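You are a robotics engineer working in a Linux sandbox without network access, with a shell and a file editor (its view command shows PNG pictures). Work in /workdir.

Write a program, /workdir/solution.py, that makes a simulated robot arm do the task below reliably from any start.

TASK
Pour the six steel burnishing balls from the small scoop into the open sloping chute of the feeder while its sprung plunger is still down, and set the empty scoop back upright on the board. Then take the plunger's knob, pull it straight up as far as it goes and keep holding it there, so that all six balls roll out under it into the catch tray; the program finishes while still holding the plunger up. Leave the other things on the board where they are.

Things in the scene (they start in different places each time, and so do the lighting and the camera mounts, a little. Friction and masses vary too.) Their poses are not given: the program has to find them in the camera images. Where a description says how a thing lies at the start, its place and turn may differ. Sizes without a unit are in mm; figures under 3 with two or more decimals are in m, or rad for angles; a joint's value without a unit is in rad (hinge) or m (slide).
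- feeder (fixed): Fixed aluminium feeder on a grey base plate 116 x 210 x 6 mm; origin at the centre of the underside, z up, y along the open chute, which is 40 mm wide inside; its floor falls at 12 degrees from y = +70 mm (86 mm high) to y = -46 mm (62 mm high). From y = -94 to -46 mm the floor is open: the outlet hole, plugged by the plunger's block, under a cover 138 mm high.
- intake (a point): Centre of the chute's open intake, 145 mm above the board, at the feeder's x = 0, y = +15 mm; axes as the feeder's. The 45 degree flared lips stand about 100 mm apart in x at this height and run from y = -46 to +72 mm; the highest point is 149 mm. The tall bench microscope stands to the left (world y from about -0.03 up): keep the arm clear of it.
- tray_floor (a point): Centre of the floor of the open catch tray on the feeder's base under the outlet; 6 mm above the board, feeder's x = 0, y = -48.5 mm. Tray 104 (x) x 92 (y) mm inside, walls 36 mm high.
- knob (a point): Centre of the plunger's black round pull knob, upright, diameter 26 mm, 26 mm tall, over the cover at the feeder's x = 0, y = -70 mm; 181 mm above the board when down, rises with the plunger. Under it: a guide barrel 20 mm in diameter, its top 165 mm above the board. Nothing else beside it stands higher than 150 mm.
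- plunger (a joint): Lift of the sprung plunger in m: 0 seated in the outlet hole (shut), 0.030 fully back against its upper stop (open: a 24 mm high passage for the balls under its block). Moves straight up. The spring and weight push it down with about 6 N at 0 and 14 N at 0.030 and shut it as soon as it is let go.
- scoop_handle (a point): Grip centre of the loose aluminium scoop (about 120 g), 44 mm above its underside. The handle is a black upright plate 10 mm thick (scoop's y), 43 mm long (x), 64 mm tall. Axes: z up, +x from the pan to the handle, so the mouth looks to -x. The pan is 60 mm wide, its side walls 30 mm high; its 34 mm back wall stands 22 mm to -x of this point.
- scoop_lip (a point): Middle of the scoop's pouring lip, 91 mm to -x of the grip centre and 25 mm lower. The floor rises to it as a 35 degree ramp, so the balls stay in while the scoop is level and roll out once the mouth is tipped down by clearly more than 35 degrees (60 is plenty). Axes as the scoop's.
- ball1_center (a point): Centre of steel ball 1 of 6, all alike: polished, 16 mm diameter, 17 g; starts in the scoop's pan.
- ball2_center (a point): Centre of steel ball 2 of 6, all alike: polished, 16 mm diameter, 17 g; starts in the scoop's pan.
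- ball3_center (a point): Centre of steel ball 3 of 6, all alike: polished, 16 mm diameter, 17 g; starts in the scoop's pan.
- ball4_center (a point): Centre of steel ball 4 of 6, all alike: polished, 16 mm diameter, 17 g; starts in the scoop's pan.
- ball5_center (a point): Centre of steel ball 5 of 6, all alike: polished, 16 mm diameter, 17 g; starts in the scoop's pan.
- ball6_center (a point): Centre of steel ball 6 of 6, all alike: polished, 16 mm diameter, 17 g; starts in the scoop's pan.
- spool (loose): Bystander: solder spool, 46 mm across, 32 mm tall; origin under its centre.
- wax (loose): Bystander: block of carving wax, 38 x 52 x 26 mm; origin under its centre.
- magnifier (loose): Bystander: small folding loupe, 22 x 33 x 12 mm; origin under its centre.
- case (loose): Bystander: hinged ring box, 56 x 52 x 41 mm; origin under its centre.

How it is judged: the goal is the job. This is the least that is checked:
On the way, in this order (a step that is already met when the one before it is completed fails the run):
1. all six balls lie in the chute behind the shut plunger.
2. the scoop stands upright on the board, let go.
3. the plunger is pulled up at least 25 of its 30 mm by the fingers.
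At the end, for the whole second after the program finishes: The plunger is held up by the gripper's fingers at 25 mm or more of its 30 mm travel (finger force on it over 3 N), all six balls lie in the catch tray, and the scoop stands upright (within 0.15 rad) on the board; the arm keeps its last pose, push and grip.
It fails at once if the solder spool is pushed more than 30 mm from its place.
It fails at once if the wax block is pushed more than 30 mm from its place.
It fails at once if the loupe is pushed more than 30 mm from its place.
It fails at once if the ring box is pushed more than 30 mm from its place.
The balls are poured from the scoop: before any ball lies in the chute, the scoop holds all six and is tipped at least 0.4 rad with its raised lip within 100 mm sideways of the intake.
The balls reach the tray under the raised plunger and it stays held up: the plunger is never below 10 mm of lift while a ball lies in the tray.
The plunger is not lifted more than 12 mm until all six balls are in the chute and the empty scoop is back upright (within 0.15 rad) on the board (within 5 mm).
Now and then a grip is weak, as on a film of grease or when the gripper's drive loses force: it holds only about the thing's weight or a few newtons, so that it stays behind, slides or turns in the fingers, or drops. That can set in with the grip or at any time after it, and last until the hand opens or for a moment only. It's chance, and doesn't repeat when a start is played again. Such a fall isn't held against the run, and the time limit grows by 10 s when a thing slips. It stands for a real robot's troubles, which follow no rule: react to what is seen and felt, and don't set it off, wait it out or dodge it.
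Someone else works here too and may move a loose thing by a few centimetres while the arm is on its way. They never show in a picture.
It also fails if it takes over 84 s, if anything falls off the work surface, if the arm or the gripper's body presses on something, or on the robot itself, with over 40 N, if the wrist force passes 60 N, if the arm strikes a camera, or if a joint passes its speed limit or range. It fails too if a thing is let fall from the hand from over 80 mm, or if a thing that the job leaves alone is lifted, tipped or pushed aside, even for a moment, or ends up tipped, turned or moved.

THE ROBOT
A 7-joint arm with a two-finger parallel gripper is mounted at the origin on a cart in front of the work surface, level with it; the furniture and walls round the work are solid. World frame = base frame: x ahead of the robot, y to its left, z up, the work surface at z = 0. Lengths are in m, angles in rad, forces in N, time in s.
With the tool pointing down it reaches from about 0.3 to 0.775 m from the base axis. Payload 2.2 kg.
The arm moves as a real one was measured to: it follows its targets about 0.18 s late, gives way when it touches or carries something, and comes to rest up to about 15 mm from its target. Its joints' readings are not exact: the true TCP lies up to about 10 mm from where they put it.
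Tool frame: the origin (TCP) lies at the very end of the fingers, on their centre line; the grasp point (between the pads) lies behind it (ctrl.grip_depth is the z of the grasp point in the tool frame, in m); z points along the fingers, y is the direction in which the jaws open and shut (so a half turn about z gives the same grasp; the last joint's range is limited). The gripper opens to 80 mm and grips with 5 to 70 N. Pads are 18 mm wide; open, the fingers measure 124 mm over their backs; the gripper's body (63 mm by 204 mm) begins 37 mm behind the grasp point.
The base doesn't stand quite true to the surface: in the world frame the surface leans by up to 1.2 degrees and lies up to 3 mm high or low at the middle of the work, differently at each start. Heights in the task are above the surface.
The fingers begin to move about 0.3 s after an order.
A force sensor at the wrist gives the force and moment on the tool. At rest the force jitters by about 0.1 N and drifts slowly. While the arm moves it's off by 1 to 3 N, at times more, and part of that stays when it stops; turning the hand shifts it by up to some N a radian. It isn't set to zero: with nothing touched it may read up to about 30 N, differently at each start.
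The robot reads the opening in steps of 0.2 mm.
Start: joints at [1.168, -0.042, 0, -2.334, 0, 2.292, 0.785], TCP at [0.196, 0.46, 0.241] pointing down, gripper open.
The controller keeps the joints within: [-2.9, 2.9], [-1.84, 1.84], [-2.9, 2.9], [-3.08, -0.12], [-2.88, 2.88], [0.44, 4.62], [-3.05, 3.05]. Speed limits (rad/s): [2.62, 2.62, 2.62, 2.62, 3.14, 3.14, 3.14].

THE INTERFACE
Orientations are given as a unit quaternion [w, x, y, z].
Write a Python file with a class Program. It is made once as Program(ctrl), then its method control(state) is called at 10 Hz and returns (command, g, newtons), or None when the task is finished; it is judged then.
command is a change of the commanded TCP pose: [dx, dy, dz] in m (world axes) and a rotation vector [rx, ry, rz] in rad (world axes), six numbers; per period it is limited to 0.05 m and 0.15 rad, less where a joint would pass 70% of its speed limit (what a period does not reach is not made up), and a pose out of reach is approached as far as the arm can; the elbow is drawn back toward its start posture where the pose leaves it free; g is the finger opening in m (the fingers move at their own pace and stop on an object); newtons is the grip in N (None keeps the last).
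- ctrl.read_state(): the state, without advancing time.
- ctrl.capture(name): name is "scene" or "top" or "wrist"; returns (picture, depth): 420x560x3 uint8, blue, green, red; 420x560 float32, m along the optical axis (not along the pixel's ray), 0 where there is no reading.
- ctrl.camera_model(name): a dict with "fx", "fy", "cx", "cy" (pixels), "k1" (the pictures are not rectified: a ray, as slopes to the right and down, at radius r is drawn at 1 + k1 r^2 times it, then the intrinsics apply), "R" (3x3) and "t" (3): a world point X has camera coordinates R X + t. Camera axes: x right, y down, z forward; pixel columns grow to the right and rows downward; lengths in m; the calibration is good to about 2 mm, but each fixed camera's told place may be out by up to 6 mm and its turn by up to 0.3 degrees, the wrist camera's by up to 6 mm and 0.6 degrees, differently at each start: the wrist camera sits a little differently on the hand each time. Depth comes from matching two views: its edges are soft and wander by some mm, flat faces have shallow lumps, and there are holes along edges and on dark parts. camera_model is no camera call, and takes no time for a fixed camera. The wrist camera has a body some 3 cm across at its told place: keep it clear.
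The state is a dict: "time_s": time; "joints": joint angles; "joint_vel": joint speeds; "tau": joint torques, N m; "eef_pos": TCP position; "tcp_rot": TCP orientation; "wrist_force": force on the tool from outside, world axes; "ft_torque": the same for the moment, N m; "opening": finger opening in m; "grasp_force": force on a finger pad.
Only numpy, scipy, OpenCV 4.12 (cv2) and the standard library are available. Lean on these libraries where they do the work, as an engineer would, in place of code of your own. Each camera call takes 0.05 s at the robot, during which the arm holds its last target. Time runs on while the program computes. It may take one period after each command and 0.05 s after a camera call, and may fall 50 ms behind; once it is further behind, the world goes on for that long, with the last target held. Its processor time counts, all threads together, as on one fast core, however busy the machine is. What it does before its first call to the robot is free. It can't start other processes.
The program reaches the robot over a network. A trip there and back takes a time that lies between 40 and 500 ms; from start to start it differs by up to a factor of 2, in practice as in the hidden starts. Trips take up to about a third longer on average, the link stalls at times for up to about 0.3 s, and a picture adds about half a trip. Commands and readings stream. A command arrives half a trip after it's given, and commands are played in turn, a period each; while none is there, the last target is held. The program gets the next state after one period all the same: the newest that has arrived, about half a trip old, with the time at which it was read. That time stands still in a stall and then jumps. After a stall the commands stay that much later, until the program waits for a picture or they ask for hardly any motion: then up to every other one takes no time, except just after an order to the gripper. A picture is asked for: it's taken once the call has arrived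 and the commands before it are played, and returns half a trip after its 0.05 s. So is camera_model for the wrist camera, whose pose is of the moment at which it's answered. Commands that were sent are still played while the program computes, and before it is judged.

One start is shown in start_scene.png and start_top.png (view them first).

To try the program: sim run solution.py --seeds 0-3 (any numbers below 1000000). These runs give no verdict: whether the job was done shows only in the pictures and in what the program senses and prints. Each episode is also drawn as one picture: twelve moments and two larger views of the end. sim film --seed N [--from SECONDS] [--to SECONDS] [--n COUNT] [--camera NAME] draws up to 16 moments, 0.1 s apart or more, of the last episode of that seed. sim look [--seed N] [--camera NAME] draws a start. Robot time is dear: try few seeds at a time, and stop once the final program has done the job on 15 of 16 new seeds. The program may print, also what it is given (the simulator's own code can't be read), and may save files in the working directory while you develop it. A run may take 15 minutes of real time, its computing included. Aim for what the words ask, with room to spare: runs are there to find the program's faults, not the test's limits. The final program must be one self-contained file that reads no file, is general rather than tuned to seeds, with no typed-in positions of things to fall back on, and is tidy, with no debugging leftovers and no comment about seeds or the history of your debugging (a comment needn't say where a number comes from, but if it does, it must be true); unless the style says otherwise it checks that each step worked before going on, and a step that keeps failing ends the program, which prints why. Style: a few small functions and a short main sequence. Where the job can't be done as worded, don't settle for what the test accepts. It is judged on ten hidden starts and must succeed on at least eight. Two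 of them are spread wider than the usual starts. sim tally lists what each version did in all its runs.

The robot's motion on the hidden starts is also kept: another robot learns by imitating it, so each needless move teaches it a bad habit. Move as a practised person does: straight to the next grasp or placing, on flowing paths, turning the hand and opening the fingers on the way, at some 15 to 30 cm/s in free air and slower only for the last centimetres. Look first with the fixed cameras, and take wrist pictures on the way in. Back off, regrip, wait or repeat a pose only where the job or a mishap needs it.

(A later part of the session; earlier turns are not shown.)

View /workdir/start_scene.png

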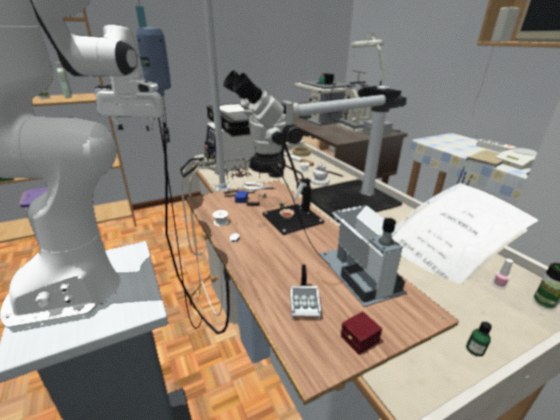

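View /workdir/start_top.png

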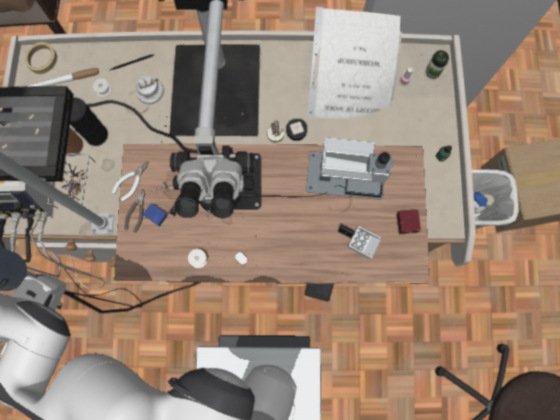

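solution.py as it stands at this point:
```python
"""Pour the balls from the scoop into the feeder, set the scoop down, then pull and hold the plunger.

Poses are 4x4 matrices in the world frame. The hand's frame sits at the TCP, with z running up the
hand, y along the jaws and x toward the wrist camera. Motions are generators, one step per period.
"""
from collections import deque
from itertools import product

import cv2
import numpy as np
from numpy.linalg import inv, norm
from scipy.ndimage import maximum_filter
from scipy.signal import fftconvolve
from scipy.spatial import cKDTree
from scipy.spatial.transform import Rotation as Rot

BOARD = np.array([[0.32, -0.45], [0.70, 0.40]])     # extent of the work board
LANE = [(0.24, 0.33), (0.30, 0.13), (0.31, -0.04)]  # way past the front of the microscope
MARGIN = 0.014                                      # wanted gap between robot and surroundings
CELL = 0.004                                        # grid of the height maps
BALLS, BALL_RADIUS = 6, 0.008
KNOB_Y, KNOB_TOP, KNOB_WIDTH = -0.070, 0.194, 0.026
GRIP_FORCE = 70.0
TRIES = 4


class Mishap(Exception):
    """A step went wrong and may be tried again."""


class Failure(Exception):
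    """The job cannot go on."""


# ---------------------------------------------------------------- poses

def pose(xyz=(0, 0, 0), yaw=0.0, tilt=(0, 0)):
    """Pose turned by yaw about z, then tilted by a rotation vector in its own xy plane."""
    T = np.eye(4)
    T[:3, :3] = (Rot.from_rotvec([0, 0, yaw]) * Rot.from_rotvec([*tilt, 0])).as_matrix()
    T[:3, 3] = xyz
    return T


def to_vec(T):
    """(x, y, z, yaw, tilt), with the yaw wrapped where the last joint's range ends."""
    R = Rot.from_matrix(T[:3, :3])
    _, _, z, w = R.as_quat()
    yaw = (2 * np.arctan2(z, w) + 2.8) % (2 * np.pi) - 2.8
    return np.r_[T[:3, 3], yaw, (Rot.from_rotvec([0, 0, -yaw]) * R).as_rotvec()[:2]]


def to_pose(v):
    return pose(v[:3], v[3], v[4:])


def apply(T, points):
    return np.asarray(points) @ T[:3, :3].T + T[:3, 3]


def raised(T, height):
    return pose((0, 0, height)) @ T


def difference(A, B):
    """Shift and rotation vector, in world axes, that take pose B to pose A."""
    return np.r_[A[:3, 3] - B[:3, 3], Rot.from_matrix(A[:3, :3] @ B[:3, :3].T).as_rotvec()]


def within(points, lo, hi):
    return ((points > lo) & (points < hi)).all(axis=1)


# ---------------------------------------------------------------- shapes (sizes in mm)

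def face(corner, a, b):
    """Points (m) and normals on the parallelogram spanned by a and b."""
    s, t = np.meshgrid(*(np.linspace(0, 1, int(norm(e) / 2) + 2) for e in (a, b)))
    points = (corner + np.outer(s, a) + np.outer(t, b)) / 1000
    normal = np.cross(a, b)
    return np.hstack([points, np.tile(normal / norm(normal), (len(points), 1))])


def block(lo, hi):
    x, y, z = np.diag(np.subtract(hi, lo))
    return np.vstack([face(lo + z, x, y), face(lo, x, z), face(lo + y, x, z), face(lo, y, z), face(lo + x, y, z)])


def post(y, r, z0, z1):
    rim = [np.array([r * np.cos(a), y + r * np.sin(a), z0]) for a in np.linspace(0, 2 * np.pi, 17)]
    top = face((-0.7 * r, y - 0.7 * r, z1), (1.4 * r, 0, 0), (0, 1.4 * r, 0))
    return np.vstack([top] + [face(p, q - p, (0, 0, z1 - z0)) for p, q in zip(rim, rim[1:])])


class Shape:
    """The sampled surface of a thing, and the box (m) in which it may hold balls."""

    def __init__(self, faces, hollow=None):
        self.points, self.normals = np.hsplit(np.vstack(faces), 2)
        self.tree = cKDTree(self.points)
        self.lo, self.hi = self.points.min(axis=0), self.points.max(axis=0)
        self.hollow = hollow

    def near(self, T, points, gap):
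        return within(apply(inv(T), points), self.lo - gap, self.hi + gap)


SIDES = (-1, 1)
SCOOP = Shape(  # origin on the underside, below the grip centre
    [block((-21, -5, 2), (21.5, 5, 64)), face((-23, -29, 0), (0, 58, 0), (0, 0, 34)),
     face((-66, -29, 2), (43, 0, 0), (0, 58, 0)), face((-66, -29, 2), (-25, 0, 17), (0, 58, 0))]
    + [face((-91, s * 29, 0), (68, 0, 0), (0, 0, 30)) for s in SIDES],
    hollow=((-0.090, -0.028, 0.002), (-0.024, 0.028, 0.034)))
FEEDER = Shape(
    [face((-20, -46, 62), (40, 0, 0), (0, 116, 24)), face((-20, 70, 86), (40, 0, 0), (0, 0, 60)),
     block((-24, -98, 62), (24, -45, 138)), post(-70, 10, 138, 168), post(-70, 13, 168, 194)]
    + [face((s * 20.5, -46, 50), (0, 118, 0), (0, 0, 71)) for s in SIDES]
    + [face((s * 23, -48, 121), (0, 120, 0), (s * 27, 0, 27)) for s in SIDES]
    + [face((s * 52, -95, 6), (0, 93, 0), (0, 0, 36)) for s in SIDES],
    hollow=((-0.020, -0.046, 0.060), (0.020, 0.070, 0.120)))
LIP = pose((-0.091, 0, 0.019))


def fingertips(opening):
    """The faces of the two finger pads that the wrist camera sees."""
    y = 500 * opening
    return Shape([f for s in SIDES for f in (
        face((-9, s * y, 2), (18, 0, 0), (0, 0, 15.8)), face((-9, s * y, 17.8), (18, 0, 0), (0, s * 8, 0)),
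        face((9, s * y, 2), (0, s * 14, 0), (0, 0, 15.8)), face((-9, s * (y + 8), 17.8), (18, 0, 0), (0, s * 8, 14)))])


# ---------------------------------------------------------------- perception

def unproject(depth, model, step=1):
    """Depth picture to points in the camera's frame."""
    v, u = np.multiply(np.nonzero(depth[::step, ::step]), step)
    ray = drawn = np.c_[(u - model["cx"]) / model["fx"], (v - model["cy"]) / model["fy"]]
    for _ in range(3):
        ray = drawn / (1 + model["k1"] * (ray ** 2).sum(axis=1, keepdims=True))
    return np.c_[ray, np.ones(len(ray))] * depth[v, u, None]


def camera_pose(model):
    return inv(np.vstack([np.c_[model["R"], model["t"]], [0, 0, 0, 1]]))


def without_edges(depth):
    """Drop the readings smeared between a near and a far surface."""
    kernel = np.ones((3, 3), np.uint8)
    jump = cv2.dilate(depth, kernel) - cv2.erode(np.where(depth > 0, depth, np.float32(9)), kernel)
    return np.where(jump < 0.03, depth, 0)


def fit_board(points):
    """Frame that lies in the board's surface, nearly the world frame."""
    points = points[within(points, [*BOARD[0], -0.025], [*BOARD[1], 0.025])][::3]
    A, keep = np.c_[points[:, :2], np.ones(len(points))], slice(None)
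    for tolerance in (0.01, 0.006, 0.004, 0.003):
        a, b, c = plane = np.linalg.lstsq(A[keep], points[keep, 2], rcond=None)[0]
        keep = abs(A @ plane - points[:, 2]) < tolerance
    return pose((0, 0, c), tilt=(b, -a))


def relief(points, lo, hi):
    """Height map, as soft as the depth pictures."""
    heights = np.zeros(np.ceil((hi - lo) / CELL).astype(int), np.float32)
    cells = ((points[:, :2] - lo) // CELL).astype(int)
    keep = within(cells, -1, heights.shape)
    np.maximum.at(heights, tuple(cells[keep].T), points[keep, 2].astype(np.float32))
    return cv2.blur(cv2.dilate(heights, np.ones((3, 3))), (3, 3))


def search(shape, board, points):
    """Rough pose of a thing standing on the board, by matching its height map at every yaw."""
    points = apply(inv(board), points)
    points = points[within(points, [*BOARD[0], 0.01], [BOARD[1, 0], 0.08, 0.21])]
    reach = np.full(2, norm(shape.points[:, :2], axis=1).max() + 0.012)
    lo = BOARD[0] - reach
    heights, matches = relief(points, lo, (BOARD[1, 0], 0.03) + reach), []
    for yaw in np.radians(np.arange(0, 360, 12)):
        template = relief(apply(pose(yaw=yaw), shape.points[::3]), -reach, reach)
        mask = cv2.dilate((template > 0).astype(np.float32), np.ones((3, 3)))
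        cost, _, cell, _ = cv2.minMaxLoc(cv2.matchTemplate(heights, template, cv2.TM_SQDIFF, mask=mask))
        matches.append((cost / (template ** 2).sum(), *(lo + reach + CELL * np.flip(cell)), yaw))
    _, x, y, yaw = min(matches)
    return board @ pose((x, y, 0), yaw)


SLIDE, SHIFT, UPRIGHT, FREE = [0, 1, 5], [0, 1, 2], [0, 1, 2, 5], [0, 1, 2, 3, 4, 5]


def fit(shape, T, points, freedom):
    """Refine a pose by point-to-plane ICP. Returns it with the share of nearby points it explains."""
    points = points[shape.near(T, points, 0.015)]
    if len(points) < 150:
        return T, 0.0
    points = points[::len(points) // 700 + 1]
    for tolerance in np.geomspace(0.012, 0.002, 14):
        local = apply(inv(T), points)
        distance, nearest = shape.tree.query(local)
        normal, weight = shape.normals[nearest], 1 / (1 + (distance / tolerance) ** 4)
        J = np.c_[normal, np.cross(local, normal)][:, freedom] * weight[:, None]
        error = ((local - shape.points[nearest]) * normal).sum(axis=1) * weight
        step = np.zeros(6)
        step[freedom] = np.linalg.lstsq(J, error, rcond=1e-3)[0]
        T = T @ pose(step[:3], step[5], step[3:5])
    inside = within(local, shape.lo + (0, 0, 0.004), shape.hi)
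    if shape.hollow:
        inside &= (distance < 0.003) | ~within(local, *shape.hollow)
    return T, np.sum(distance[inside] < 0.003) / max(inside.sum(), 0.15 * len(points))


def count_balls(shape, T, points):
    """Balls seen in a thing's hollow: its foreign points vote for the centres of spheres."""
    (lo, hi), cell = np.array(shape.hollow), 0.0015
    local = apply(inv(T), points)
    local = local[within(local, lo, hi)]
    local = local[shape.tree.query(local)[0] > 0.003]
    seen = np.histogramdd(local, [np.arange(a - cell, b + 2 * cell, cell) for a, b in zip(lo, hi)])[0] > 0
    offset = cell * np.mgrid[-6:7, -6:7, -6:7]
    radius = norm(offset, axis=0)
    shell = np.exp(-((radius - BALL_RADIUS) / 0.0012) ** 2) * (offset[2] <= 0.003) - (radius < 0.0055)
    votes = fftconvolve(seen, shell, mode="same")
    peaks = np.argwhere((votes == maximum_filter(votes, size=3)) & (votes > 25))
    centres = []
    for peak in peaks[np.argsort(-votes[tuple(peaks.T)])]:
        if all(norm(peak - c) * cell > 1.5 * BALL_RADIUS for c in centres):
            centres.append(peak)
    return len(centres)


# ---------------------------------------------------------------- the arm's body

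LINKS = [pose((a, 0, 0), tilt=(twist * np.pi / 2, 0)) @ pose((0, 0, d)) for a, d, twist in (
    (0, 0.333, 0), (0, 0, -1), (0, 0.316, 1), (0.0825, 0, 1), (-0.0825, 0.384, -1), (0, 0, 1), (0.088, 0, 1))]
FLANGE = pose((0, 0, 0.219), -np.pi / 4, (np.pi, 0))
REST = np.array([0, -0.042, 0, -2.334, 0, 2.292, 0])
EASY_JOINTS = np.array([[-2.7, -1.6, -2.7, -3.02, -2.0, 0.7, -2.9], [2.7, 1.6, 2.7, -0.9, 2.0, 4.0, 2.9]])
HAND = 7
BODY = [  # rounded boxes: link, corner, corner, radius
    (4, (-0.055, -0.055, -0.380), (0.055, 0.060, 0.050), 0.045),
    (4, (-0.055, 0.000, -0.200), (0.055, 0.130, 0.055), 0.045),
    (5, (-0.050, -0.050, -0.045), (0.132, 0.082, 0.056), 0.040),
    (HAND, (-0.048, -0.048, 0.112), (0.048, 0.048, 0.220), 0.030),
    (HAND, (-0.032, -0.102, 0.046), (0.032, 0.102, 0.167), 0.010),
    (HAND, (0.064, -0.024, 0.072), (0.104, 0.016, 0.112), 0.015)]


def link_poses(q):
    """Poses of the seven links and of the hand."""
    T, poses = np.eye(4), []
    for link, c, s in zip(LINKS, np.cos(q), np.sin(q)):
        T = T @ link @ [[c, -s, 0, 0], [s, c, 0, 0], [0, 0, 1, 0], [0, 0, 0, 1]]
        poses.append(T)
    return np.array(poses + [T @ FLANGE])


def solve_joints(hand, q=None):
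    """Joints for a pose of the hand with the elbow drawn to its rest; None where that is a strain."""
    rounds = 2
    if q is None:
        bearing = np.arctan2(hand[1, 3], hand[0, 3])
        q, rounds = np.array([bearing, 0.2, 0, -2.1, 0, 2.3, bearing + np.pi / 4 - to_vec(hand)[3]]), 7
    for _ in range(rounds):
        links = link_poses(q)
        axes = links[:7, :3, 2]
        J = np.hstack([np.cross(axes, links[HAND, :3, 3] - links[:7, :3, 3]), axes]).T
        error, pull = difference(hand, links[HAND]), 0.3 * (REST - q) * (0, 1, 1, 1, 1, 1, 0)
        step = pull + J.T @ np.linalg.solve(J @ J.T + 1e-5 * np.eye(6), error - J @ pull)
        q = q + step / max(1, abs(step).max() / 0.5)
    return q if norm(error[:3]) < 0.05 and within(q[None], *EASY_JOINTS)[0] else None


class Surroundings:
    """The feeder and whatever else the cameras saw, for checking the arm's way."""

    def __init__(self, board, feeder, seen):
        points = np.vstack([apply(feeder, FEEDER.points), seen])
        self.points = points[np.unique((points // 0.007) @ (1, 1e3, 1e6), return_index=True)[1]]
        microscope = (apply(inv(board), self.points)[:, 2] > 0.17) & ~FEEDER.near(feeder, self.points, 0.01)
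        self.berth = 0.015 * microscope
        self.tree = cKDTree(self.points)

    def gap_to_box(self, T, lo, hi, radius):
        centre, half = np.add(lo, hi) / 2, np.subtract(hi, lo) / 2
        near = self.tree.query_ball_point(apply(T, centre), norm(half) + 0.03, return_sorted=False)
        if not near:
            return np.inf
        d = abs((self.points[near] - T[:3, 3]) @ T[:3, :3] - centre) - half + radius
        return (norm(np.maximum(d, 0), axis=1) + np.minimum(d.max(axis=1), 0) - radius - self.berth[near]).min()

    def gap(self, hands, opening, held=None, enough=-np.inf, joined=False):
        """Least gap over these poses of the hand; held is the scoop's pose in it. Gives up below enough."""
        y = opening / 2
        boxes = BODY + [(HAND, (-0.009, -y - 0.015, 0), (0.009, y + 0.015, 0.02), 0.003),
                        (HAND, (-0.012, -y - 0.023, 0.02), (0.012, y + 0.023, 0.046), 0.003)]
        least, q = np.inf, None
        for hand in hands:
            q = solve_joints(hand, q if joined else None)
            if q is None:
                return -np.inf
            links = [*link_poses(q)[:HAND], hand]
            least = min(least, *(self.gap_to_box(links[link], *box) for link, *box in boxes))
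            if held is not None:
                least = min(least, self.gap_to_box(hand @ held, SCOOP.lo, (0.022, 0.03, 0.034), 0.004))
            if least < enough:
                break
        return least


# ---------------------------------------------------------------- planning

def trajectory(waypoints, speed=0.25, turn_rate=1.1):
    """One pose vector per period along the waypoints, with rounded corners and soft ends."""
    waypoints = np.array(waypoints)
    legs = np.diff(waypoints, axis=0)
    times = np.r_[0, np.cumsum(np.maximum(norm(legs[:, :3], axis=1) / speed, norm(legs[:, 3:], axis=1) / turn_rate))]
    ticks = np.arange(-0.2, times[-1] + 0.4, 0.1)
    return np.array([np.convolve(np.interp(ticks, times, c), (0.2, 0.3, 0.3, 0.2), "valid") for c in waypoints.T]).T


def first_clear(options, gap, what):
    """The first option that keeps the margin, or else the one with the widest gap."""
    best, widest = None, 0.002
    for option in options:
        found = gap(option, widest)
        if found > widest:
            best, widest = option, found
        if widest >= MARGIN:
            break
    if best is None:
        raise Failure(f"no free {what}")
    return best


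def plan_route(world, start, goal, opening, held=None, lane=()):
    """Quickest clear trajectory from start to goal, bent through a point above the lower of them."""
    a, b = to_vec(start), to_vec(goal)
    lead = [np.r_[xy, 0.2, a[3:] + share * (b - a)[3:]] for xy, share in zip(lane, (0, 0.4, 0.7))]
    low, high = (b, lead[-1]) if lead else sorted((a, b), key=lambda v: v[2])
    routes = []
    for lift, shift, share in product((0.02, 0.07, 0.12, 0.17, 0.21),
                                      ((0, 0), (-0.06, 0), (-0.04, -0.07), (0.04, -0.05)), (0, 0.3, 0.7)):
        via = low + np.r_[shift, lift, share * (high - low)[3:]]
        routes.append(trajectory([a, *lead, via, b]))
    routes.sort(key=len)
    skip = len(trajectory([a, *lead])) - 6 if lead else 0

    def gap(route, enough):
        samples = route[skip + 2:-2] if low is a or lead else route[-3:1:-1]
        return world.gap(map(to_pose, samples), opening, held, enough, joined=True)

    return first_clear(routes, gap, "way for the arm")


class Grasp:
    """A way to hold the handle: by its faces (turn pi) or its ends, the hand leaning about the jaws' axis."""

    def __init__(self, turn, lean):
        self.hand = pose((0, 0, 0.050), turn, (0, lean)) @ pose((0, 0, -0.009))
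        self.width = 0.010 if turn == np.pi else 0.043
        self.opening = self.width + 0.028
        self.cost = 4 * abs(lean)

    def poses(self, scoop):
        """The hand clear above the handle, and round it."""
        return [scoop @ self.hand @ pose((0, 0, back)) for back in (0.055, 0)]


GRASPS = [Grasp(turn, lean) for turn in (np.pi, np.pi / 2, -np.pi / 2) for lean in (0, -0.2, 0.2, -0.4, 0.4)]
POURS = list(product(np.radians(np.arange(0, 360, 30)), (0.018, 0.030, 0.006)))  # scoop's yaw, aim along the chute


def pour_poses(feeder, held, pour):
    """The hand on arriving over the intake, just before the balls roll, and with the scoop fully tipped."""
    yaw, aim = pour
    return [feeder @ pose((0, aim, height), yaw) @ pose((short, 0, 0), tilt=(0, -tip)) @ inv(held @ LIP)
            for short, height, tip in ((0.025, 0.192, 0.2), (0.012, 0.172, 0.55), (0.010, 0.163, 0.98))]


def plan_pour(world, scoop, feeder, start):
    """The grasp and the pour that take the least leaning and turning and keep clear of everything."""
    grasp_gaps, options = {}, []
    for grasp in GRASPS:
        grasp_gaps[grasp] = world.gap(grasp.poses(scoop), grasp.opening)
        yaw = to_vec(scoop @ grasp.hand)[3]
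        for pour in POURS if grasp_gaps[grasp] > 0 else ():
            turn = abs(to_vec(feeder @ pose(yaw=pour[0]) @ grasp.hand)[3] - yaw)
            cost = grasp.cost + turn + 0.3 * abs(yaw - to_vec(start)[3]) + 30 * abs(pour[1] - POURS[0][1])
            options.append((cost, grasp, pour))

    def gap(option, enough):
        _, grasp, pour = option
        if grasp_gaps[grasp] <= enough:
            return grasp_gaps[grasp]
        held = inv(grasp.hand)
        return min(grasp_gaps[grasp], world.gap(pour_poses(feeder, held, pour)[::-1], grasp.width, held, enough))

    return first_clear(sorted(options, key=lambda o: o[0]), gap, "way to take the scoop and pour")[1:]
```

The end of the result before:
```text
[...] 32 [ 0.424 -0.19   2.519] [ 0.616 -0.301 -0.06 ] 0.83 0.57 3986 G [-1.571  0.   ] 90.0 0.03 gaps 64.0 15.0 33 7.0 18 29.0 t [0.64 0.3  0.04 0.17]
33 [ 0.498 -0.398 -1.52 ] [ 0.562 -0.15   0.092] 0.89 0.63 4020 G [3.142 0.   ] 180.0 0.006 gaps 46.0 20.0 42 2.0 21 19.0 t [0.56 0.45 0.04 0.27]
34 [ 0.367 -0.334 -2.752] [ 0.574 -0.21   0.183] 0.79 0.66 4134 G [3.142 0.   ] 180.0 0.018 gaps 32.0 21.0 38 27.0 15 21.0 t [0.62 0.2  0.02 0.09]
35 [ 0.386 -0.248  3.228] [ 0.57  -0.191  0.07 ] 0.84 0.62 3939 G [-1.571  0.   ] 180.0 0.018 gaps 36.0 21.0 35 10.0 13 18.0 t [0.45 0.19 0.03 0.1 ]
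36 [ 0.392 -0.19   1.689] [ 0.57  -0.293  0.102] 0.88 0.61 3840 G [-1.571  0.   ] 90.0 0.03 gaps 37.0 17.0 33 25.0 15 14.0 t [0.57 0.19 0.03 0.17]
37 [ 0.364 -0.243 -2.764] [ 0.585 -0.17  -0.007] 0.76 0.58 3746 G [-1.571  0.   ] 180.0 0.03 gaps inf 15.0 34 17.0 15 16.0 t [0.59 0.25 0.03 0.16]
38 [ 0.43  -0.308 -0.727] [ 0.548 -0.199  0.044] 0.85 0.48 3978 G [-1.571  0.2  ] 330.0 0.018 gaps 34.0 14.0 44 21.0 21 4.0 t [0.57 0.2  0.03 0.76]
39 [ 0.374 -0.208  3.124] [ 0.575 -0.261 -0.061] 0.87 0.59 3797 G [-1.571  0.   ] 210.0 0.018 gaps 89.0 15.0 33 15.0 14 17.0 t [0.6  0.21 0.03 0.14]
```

```bash
cd /workdir; cat > dev/dbg.py <<'E'
import sys,pickle,time; sys.path.insert(0,'.')
from solution import *
import solution as so
np.set_printoptions(precision=3,suppress=True,linewidth=200)
W=pickle.load(open('dev/W.pkl','rb'));H=link_poses([1.168,-.042,0,-2.334,0,2.292,.785])[7]
def why(w,hands,joined=True):
    q=None;best=(9,)
    for k,h in enumerate(hands):
        q=solve_joints(h,q if joined else None)
        if q is None: return 'IK',k,to_vec(h)
        L=link_poses(q)
        for b,(l,lo,hi,r) in enumerate(BODY):
            c,ha=np.add(lo,hi)/2,np.subtract(hi,lo)/2;d=abs(apply(inv(L[l]),w.points)-c)-ha+r
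            s=norm(np.maximum(d,0),axis=1)+np.minimum(d.max(1),0)-r-w.berth
            if s.min()<best[0]:best=(round(float(s.min()),3),k,'box',b,w.points[s.argmin()],to_vec(h),q)
    return best
if __name__=='__main__':
  for i in (9,11,16,24,12):
    B,F,S,ob=W[i];w=Surroundings(B,F,ob);g,p=plan_pour(w,S,F,H);print(i,why(w,map(to_pose,plan_route(w,H,g.poses(S)[0],g.opening,lane=LANE))))
  for i in (13,27,19,20,23,26,31):
    B,F,S,ob=W[i];w=Surroundings(B,F,ob)
    print(i,[(w.gap(g.poses(S),g.opening)*1e3).round().item() if np.isfinite(w.gap(g.poses(S),g.opening)) else 'x' for g in GRASPS])
    if i in(13,27):
        for g in GRASPS[::2]:print('   ',why(w,g.poses(S),False))
    else:
        g,p=plan_pour(w,S,F,H);print(why(w,g.poses(S),False))
E
python3 dev/dbg.py
```

```text
9 (-0.015, 17, 'box', 4, array([0.405, 0.064, 0.364]), array([ 0.304,  0.07 ,  0.2  ,  1.241, -0.005,  0.004]), array([ 0.305, -0.563, -0.092, -2.955, -0.08 ,  2.394, -0.17 ]))
11 (-0.001, 17, 'box', 4, array([0.416, 0.054, 0.369]), array([ 0.304,  0.07 ,  0.2  ,  1.12 , -0.   ,  0.003]), array([ 0.301, -0.561, -0.089, -2.953, -0.073,  2.391, -0.056]))
16 (-0.0, 17, 'box', 4, array([0.41 , 0.074, 0.378]), array([ 0.304,  0.07 ,  0.2  ,  1.446, -0.004, -0.006]), array([ 0.312, -0.566, -0.106, -2.958, -0.077,  2.399, -0.382]))
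24 (0.002, 16, 'box', 4, array([0.414, 0.124, 0.373]), array([ 0.302,  0.095,  0.2  ,  2.111,  0.003, -0.002]), array([ 0.417, -0.542, -0.134, -2.937, -0.1  ,  2.394, -0.95 ]))
12 ('IK', 16, array([ 0.302,  0.095,  0.2  ,  1.21 , -0.009, -0.181]))
13 ['x', 'x', -22.0, 'x', -26.0, -28.0, -45.0, -36.0, -43.0, -44.0, -28.0, -36.0, -45.0, -44.0, -43.0]
    ('IK', 0, array([ 0.499, -0.064,  0.096, -2.284, -0.009, -0.002]))
    (-0.022, 0, 'box', 1, array([0.417, 0.043, 0.418]), array([ 0.493, -0.071,  0.095, -2.285, -0.009,  0.198]), array([-0.29 ,  0.247,  0.138, -2.458,  0.396,  2.773,  2.548]))
    (-0.026, 1, 'box', 1, array([0.493, 0.012, 0.292]), array([ 0.5  , -0.061,  0.042, -2.286, -0.01 ,  0.398]), array([-0.594,  0.45 ,  0.464, -2.407,  0.862,  2.943,  2.044]))
    (-0.045, 1, 'box', 1, array([0.493, 0.012, 0.292]), array([ 0.497, -0.062,  0.041,  2.428,  0.002, -0.209]), array([-0.211,  0.451,  0.06 , -2.24 ,  0.139,  2.507, -1.917]))
    (-0.043, 1, 'box', 1, array([0.501, 0.006, 0.308]), array([ 0.495, -0.061,  0.042,  2.428,  0.002, -0.409]), array([-0.266,  0.522,  0.083, -2.095,  0.204,  2.247, -1.987]))
    (-0.028, 0, 'box', 1, array([0.417, 0.043, 0.418]), array([ 0.499, -0.064,  0.096, -0.713, -0.002,  0.009]), array([-0.13 ,  0.268,  0.002, -2.384,  0.006,  2.643,  1.365]))
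    (-0.045, 1, 'box', 1, array([0.493, 0.012, 0.292]), array([ 0.497, -0.062,  0.041, -0.713, -0.002,  0.209]), array([-0.211,  0.451,  0.06 , -2.24 ,  0.139,  2.507,  1.225]))
    (-0.043, 1, 'box', 1, array([0.501, 0.006, 0.308]), array([ 0.495, -0.061,  0.042, -0.714, -0.002,  0.409]), array([-0.266,  0.522,  0.083, -2.095,  0.204,  2.247,  1.155]))
27 [-41.0, -17.0, -50.0, -37.0, -40.0, -41.0, 'x', -25.0, 'x', -20.0, -41.0, -25.0, -49.0, -20.0, -63.0]
    (-0.041, 0, 'box', 1, array([0.406, 0.04 , 0.413]), array([ 0.513, -0.081,  0.097, -0.562,  0.02 , -0.008]), array([-0.168,  0.294,  0.01 , -2.344,  0.027,  2.653,  1.166]))
    (-0.05, 1, 'box', 1, array([0.491, 0.006, 0.299]), array([ 0.513, -0.079,  0.043, -0.56 ,  0.02 ,  0.192]), array([-0.223,  0.479,  0.05 , -2.183,  0.111,  2.488,  1.075]))
    (-0.04, 1, 'box', 1, array([0.5  , 0.001, 0.3  ]), array([ 0.511, -0.078,  0.043, -0.558,  0.021,  0.392]), array([-0.26 ,  0.556,  0.064, -2.022,  0.15 ,  2.21 ,  1.032]))
    ('IK', 0, array([ 0.518, -0.073,  0.097, -2.134,  0.008, -0.18 ]))
    ('IK', 0, array([ 0.523, -0.065,  0.094, -2.135,  0.008, -0.38 ]))
    (-0.041, 0, 'box', 1, array([0.406, 0.04 , 0.413]), array([ 0.513, -0.081,  0.097,  1.009, -0.008, -0.02 ]), array([-0.168,  0.294,  0.01 , -2.344,  0.027,  2.653, -0.405]))
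    (-0.049, 0, 'box', 1, array([0.413, 0.046, 0.397]), array([ 0.518, -0.073,  0.097,  1.008, -0.008,  0.18 ]), array([-0.025,  0.333, -0.081, -2.258, -0.233,  2.503, -0.132]))
    (-0.063, 0, 'box', 1, array([0.413, 0.046, 0.397]), array([ 0.523, -0.065,  0.094,  1.007, -0.008,  0.38 ]), array([ 0.092,  0.401, -0.132, -2.148, -0.384,  2.317,  0.039]))
19 [6.0, -5.0, -3.0, -27.0, -32.0, 6.0, 17.0, -27.0, 24.0, -52.0, 6.0, -27.0, 'x', -52.0, 42.0]
(0.024, 1, 'box', 5, array([ 0.503, -0.125,  0.147]), array([ 0.446, -0.084,  0.04 ,  0.114,  0.006, -0.409]), array([-0.659,  0.436,  0.379, -2.717, -0.07 ,  3.495,  0.401]))
20 [-29.0, -29.0, -28.0, 'x', -26.0, 34.0, 10.0, 49.0, -12.0, 63.0, -17.0, -13.0, -16.0, 8.0, -14.0]
(0.049, 0, 'box', 1, array([0.41 , 0.044, 0.419]), array([ 0.457, -0.178,  0.099,  3.079,  0.012,  0.217]), array([-0.462,  0.21 ,  0.105, -2.568,  0.194,  2.985, -2.844]))
23 [-15.0, 'x', -8.0, 'x', 5.0, -1.0, -17.0, 17.0, -28.0, 28.0, -7.0, 3.0, -17.0, 21.0, -28.0]
(0.021, 1, 'box', 5, array([ 0.524, -0.139,  0.151]), array([ 0.451, -0.121,  0.045, -0.62 , -0.002, -0.413]), array([ 0.291,  0.444, -0.458, -2.683,  0.046,  3.448,  1.266]))
26 [-7.0, -7.0, -4.0, -16.0, 10.0, -5.0, 8.0, 1.0, 29.0, -9.0, 44.0, 25.0, 49.0, 'x', 29.0]
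(0.029, 1, 'box', 5, array([ 0.524, -0.218,  0.143]), array([ 0.458, -0.279,  0.035,  0.84 , -0.001, -0.416]), array([-0.932,  0.521,  0.318, -2.232,  0.624,  2.688, -1.28 ]))
31 [-14.0, -22.0, -6.0, -31.0, 5.0, -9.0, 2.0, -18.0, 20.0, -31.0, -3.0, 'x', 16.0, 'x', 31.0]
(0.02, 1, 'box', 5, array([ 0.546, -0.3  ,  0.153]), array([ 0.476, -0.301,  0.045,  0.622, -0.01 , -0.422]), array([-0.973,  0.537,  0.367, -2.206,  0.646,  2.776, -1.102]))
```

```bash
cd /workdir; cat > dev/arm.py <<'E'
from dbg import *
log,pics=pickle.load(open('dev/x1.pkl','rb'))
D=[(p[2][1],p[3],p[4]['joints']) for p in pics if p[1]!='wrist']
for i in range(6):
    d=pickle.load(open(f'dev/c{i}.pkl','rb'));D+=[(d[n][0][1],d[n][1],d['st']['joints']) for n in('top','scene')]
O=[]
for l in(4,5,7):
    L=np.vstack([apply(inv(link_poses(q)[l])@camera_pose(m),unproject(without_edges(dep),m)) for dep,m,q in D]);L=L[within(L,(-.15,-.15,-.4 if l==4 else -.1),(.15,.15,.1 if l!=7 else .25))]
    o=[]
    for a,b in((0,1),(0,2),(1,2)):
        I=np.full((650,500,3),255,'u1');s=1400;oy=130 if(l==4 and b==2) else 450 if b==2 else 320
        f=lambda x,y:(int(250+x*s),int(oy-y*s))
        for t in np.arange(-.4,.3,.05):cv2.line(I,f(t,-1),f(t,1),(220,220,220));cv2.line(I,f(-1,t),f(1,t),(220,220,220))
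        u=(250+L[:,a]*s).astype(int);v=(oy-L[:,b]*s).astype(int);k=(u>=0)&(u<500)&(v>=0)&(v<650);I[v[k],u[k]]=(255,0,0)
        for ll,lo,hi,r in BODY:
            if ll==l:cv2.rectangle(I,f(lo[a],lo[b]),f(hi[a],hi[b]),(0,0,255))
        o.append(I)
    O.append(np.hstack(o))
cv2.imwrite('dev/B.png',np.vstack(O))
E
python3 dev/arm.py
```

View /workdir/dev/B.png

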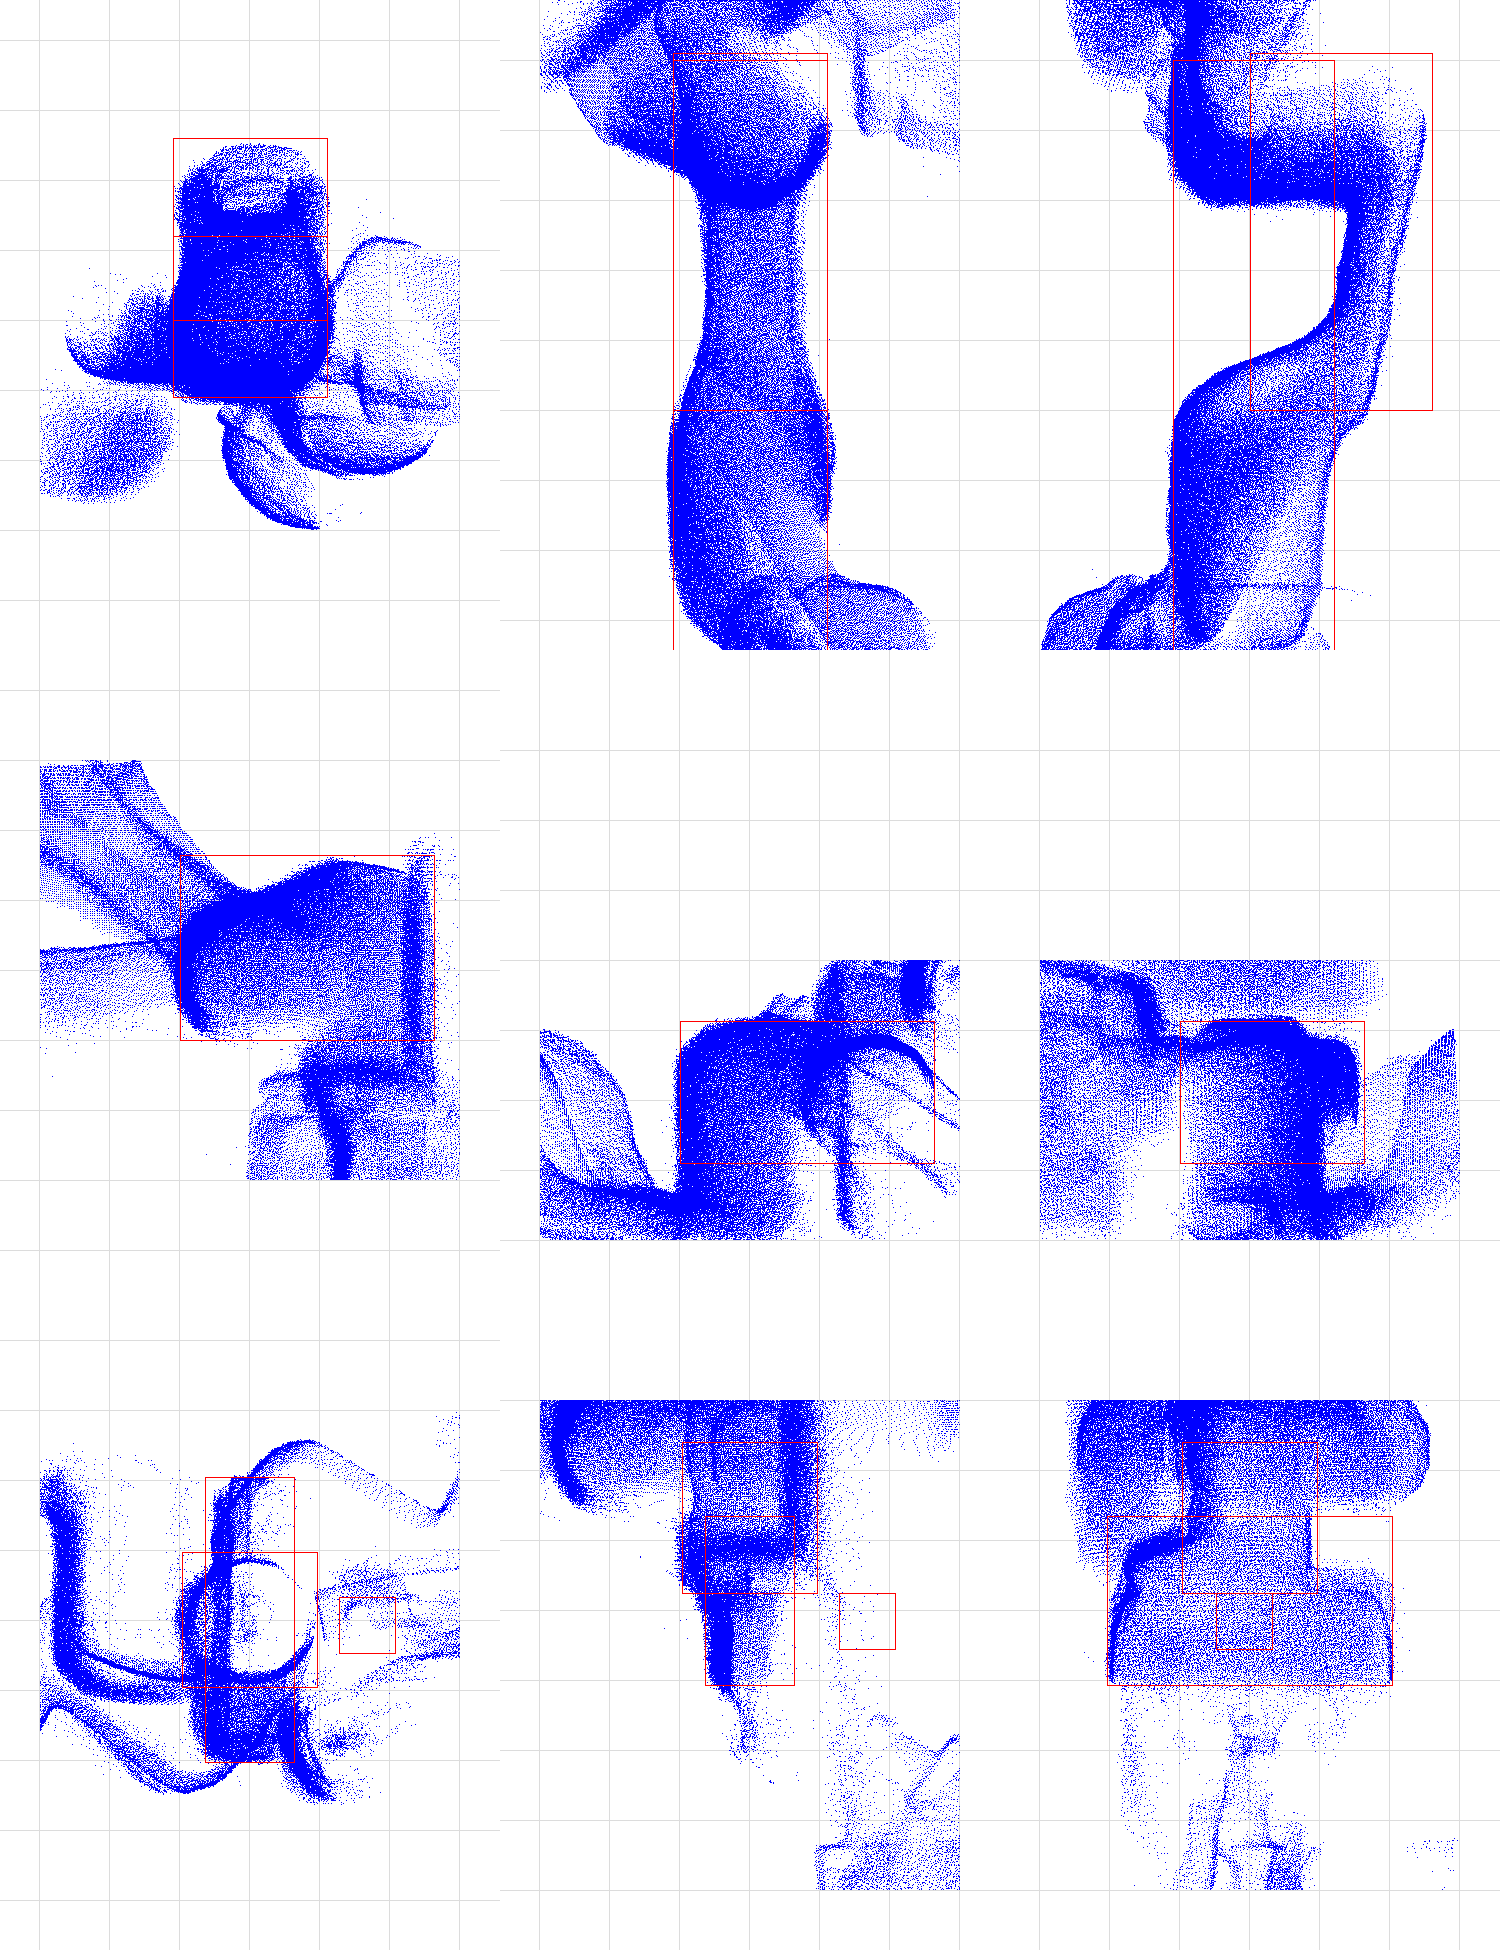

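```bash
cd /workdir; python3 - <<'E'
s=open('solution.py').read()
s=s.replace("""    (4, (-0.055, 0.000, -0.200), (0.055, 0.130, 0.055), 0.045),
""","""    (4, (-0.055, 0.000, -0.055), (0.055, 0.125, 0.055), 0.040),
    (4, (-0.035, 0.030, -0.200), (0.035, 0.108, 0.000), 0.030),
""").replace("(0.032, 0.102, 0.167), 0.010","(0.032, 0.102, 0.155), 0.012")
s=s.replace("LANE = [(0.24, 0.33), (0.30, 0.13), (0.31, -0.04)]  # way past the front of the microscope","LANE = [(0.24, 0.34, 0.21), (0.31, 0.15, 0.16), (0.32, -0.04, 0.15)]  # past the front of the microscope")
s=s.replace("lead = [np.r_[xy, 0.2, a[3:] + share * (b - a)[3:]] for xy, share in zip(lane, (0, 0.4, 0.7))]","lead = [np.r_[xyz, a[3] + share * (b - a)[3], 0, 0] for xyz, share in zip(lane, (0, 0.4, 0.7))]")
s=s.replace("(0, -0.2, 0.2, -0.4, 0.4)","(0, -0.2, 0.2, -0.4, 0.4, -0.6, 0.6)")
open('solution.py','w').write(s)
E
cat > dev/off2.py <<'E'
from dbg import *
for i in (map(int,sys.argv[1:]) if sys.argv[1:] else range(40)):
    B,F,S,ob=W[i];w=Surroundings(B,F,ob);t1=time.process_time()
    print(i,to_vec(S)[[0,1,3]],to_vec(F)[[0,1,3]],end=' ')
    try:
        g,p=plan_pour(w,S,F,H);t2=time.process_time();held=inv(g.hand);pp=pour_poses(F,held,p)
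        print('G',to_vec(g.hand)[[3,5]],np.degrees(p[0]).round(),p[1],'gaps',np.round(w.gap(g.poses(S),g.opening)*1e3),np.round(w.gap(pp,g.width,held)*1e3),end=' ')
        r=plan_route(w,H,g.poses(S)[0],g.opening,lane=LANE);t3=time.process_time()
        print(len(r),np.round(w.gap(map(to_pose,r),g.opening,joined=True)*1e3),end=' ')
        r=plan_route(w,raised(g.poses(S)[1],.025),pp[0],g.width,held);t4=time.process_time()
        print(len(r),np.round(w.gap(map(to_pose,r),g.width,held,joined=True)*1e3),'t',np.diff([t1,t2,t3,t4]).round(2))
    except Failure as e:print(e,[(w.gap(g.poses(S),g.opening)*1e3).round().item() if np.isfinite(w.gap(g.poses(S),g.opening)) else 'x' for g in GRASPS])
E
export OMP_NUM_THREADS=1 OPENBLAS_NUM_THREADS=1; python3 dev/off2.py
```

```text
0 [ 0.369 -0.229  2.052] [ 0.577 -0.227  0.185] G [3.142 0.   ] 120.0 0.018 gaps 179.0 14.0 33 37.0 15 17.0 t [0.17 0.03 0.13]
1 [ 0.358 -0.244  2.716] [ 0.591 -0.296  0.069] G [-1.571 -0.2  ] 150.0 0.018 gaps inf 14.0 34 25.0 14 22.0 t [0.25 0.03 0.13]
2 [ 0.503 -0.125  0.703] [ 0.595 -0.257 -0.171] G [1.571 0.2  ] 0.0 0.018 gaps 14.0 21.0 33 23.0 21 15.0 t [0.14 0.04 0.44]
3 [ 0.482 -0.24  -0.745] [ 0.59  -0.31  -0.194] G [3.142 0.   ] 330.0 0.018 gaps 18.0 14.0 36 19.0 20 18.0 t [0.16 0.03 0.43]
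4 [ 0.436 -0.172 -1.571] [ 0.61  -0.253 -0.029] G [3.142 0.   ] 330.0 0.018 gaps 25.0 14.0 33 25.0 20 14.0 t [0.31 0.03 0.16]
5 [ 0.406 -0.199 -1.736] [ 0.533 -0.212  0.189] G [-1.571  0.   ] 180.0 0.018 gaps 29.0 21.0 33 30.0 15 14.0 t [0.21 0.03 0.11]
6 [ 0.426 -0.334 -1.754] [ 0.6   -0.318 -0.15 ] G [3.142 0.   ] 330.0 0.018 gaps 18.0 14.0 38 19.0 23 10.0 t [0.3  0.03 0.67]
7 [ 0.449 -0.205  0.237] [ 0.585 -0.311 -0.116] G [1.571 0.   ] 30.0 0.018 gaps 20.0 15.0 34 21.0 18 14.0 t [0.11 0.02 0.12]
8 [ 0.429 -0.258  0.855] [ 0.593 -0.188 -0.122] G [1.571 0.   ] 30.0 0.018 gaps 29.0 15.0 35 30.0 22 21.0 t [0.16 0.02 0.26]
9 [ 0.385 -0.25  -1.83 ] [ 0.596 -0.26  -0.186] G [3.142 0.   ] 210.0 0.018 gaps 72.0 15.0 34 24.0 14 29.0 t [0.42 0.04 0.11]
10 [ 0.406 -0.154  2.772] [ 0.612 -0.235  0.14 ] G [-1.571  0.2  ] 180.0 0.018 gaps 44.0 17.0 31 35.0 13 29.0 t [0.33 0.03 0.16]
11 [ 0.401 -0.282 -2.068] [ 0.578 -0.2    0.117] G [3.142 0.   ] 180.0 0.018 gaps 59.0 21.0 36 36.0 15 14.0 t [0.32 0.03 0.18]
12 [ 0.476 -0.301 -0.317] [ 0.551 -0.142 -0.102] G [ 1.571 -0.4  ] 0.0 0.018 gaps 15.0 21.0 38 25.0 no free way for the arm [-16.0, -29.0, -6.0, -28.0, 4.0, -25.0, 14.0, -8.0, -3.0, -12.0, 15.0, -14.0, 37.0, -32.0, 41.0, 18.0, 52.0, -13.0, 36.0, 'x', 16.0]
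13 [ 0.498 -0.063  0.858] [ 0.617 -0.258 -0.098] G [3.142 0.6  ] 90.0 0.03 gaps 17.0 13.0 42 20.0 14 10.0 t [0.26 0.04 0.14]
14 [ 0.497 -0.224  1.321] [ 0.603 -0.282 -0.178] G [1.571 0.   ] 60.0 0.018 gaps 28.0 14.0 36 32.0 18 29.0 t [0.22 0.04 0.32]
15 [ 0.39  -0.194  2.807] [ 0.596 -0.292  0.103] G [-1.571  0.   ] 210.0 0.018 gaps 153.0 15.0 32 26.0 16 15.0 t [0.18 0.02 0.11]
16 [ 0.428 -0.18  -1.425] [ 0.554 -0.301 -0.033] G [3.142 0.   ] 330.0 0.018 gaps 27.0 14.0 33 14.0 19 19.0 t [0.17 0.02 0.13]
17 [ 0.442 -0.129  2.358] [ 0.612 -0.319 -0.136] G [-1.571  0.   ] 90.0 0.018 gaps 44.0 15.0 32 29.0 17 31.0 t [0.18 0.03 0.18]
18 [ 0.518 -0.33   1.455] [ 0.594 -0.179 -0.047] G [3.142 0.   ] 90.0 0.018 gaps 27.0 14.0 42 30.0 25 14.0 t [0.23 0.05 0.67]
19 [ 0.443 -0.084 -1.456] [ 0.539 -0.203 -0.212] G [3.142 0.   ] 0.0 0.018 gaps 15.0 21.0 31 16.0 22 15.0 t [0.34 0.04 0.45]
20 [ 0.468 -0.179  1.507] [ 0.591 -0.213  0.013] G [1.571 0.2  ] 0.0 0.018 gaps 56.0 21.0 33 25.0 20 29.0 t [0.31 0.04 0.21]
21 [ 0.472 -0.157  3.194] [ 0.587 -0.321 -0.012] G [-1.571  0.   ] 210.0 0.018 gaps 29.0 15.0 33 26.0 17 23.0 t [0.29 0.03 0.39]
22 [ 0.42  -0.197  0.625] [ 0.593 -0.152  0.051] G [1.571 0.   ] 30.0 0.018 gaps 27.0 14.0 33 27.0 20 14.0 t [0.28 0.04 0.16]
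23 [ 0.449 -0.12   0.951] [ 0.574 -0.128 -0.032] G [-1.571 -0.4  ] 150.0 0.018 gaps 21.0 14.0 32 28.0 18 15.0 t [0.49 0.03 0.17]
24 [ 0.458 -0.191  0.066] [ 0.586 -0.246  0.108] G [3.142 0.   ] 330.0 0.018 gaps 34.0 14.0 34 32.0 18 19.0 t [0.15 0.04 0.24]
25 [ 0.449 -0.199  0.224] [ 0.603 -0.256 -0.05 ] G [ 3.142 -0.2  ] 330.0 0.018 gaps 30.0 14.0 34 30.0 19 14.0 t [0.25 0.04 0.23]
26 [ 0.456 -0.282 -0.731] [ 0.574 -0.167  0.029] G [ 1.571 -0.4  ] 330.0 0.018 gaps 29.0 14.0 37 22.0 24 3.0 t [0.27 0.04 0.83]
27 [ 0.515 -0.079  2.579] [ 0.614 -0.295 -0.059] G [-1.571 -0.6  ] 90.0 0.018 gaps 19.0 16.0 33 19.0 14 21.0 t [0.2  0.05 0.08]
28 [ 0.414 -0.26  -1.877] [ 0.612 -0.154  0.129] G [ 3.142 -0.2  ] 180.0 0.018 gaps 62.0 21.0 35 29.0 16 19.0 t [0.65 0.03 0.12]
29 [ 0.38  -0.218  1.326] [ 0.561 -0.271 -0.079] G [-1.571  0.   ] 90.0 0.03 gaps 34.0 19.0 33 32.0 17 17.0 t [0.28 0.03 0.19]
30 [ 0.46  -0.169  0.917] [ 0.587 -0.203  0.061] G [1.571 0.2  ] 0.0 0.018 gaps 24.0 16.0 33 17.0 20 15.0 t [0.29 0.04 0.27]
31 [ 0.474 -0.303 -0.951] [ 0.599 -0.309 -0.012] G [ 1.571 -0.4  ] 330.0 0.018 gaps 20.0 14.0 38 22.0 21 17.0 t [0.16 0.02 0.31]
32 [ 0.424 -0.19   2.519] [ 0.616 -0.301 -0.06 ] G [-1.571  0.   ] 90.0 0.03 gaps 87.0 15.0 33 29.0 18 29.0 t [0.19 0.02 0.15]
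33 [ 0.498 -0.398 -1.52 ] [ 0.562 -0.15   0.092] G [3.142 0.   ] 180.0 0.018 gaps 46.0 15.0 42 29.0 21 15.0 t [0.23 0.03 0.13]
34 [ 0.367 -0.334 -2.752] [ 0.574 -0.21   0.183] G [3.142 0.   ] 180.0 0.018 gaps 32.0 21.0 38 34.0 15 21.0 t [0.2  0.03 0.09]
35 [ 0.386 -0.248  3.228] [ 0.57  -0.191  0.07 ] G [-1.571  0.   ] 180.0 0.018 gaps 36.0 21.0 34 34.0 13 18.0 t [0.15 0.02 0.06]
36 [ 0.392 -0.19   1.689] [ 0.57  -0.293  0.102] G [-1.571  0.   ] 90.0 0.03 gaps 37.0 17.0 32 42.0 15 14.0 t [0.14 0.02 0.09]
37 [ 0.364 -0.243 -2.764] [ 0.585 -0.17  -0.007] G [-1.571  0.   ] 180.0 0.03 gaps inf 18.0 34 33.0 15 19.0 t [0.19 0.02 0.09]
38 [ 0.43  -0.308 -0.727] [ 0.548 -0.199  0.044] G [-1.571  0.   ] 330.0 0.006 gaps 36.0 14.0 43 31.0 no free way for the arm [-8.0, -8.0, 2.0, -14.0, 14.0, -27.0, 26.0, -4.0, 8.0, 2.0, 29.0, -10.0, 24.0, -28.0, 36.0, 22.0, 34.0, 'x', 31.0, 'x', 24.0]
39 [ 0.374 -0.208  3.124] [ 0.575 -0.261 -0.061] G [-1.571  0.   ] 210.0 0.018 gaps 157.0 15.0 33 32.0 14 17.0 t [0.16 0.03 0.16]
```

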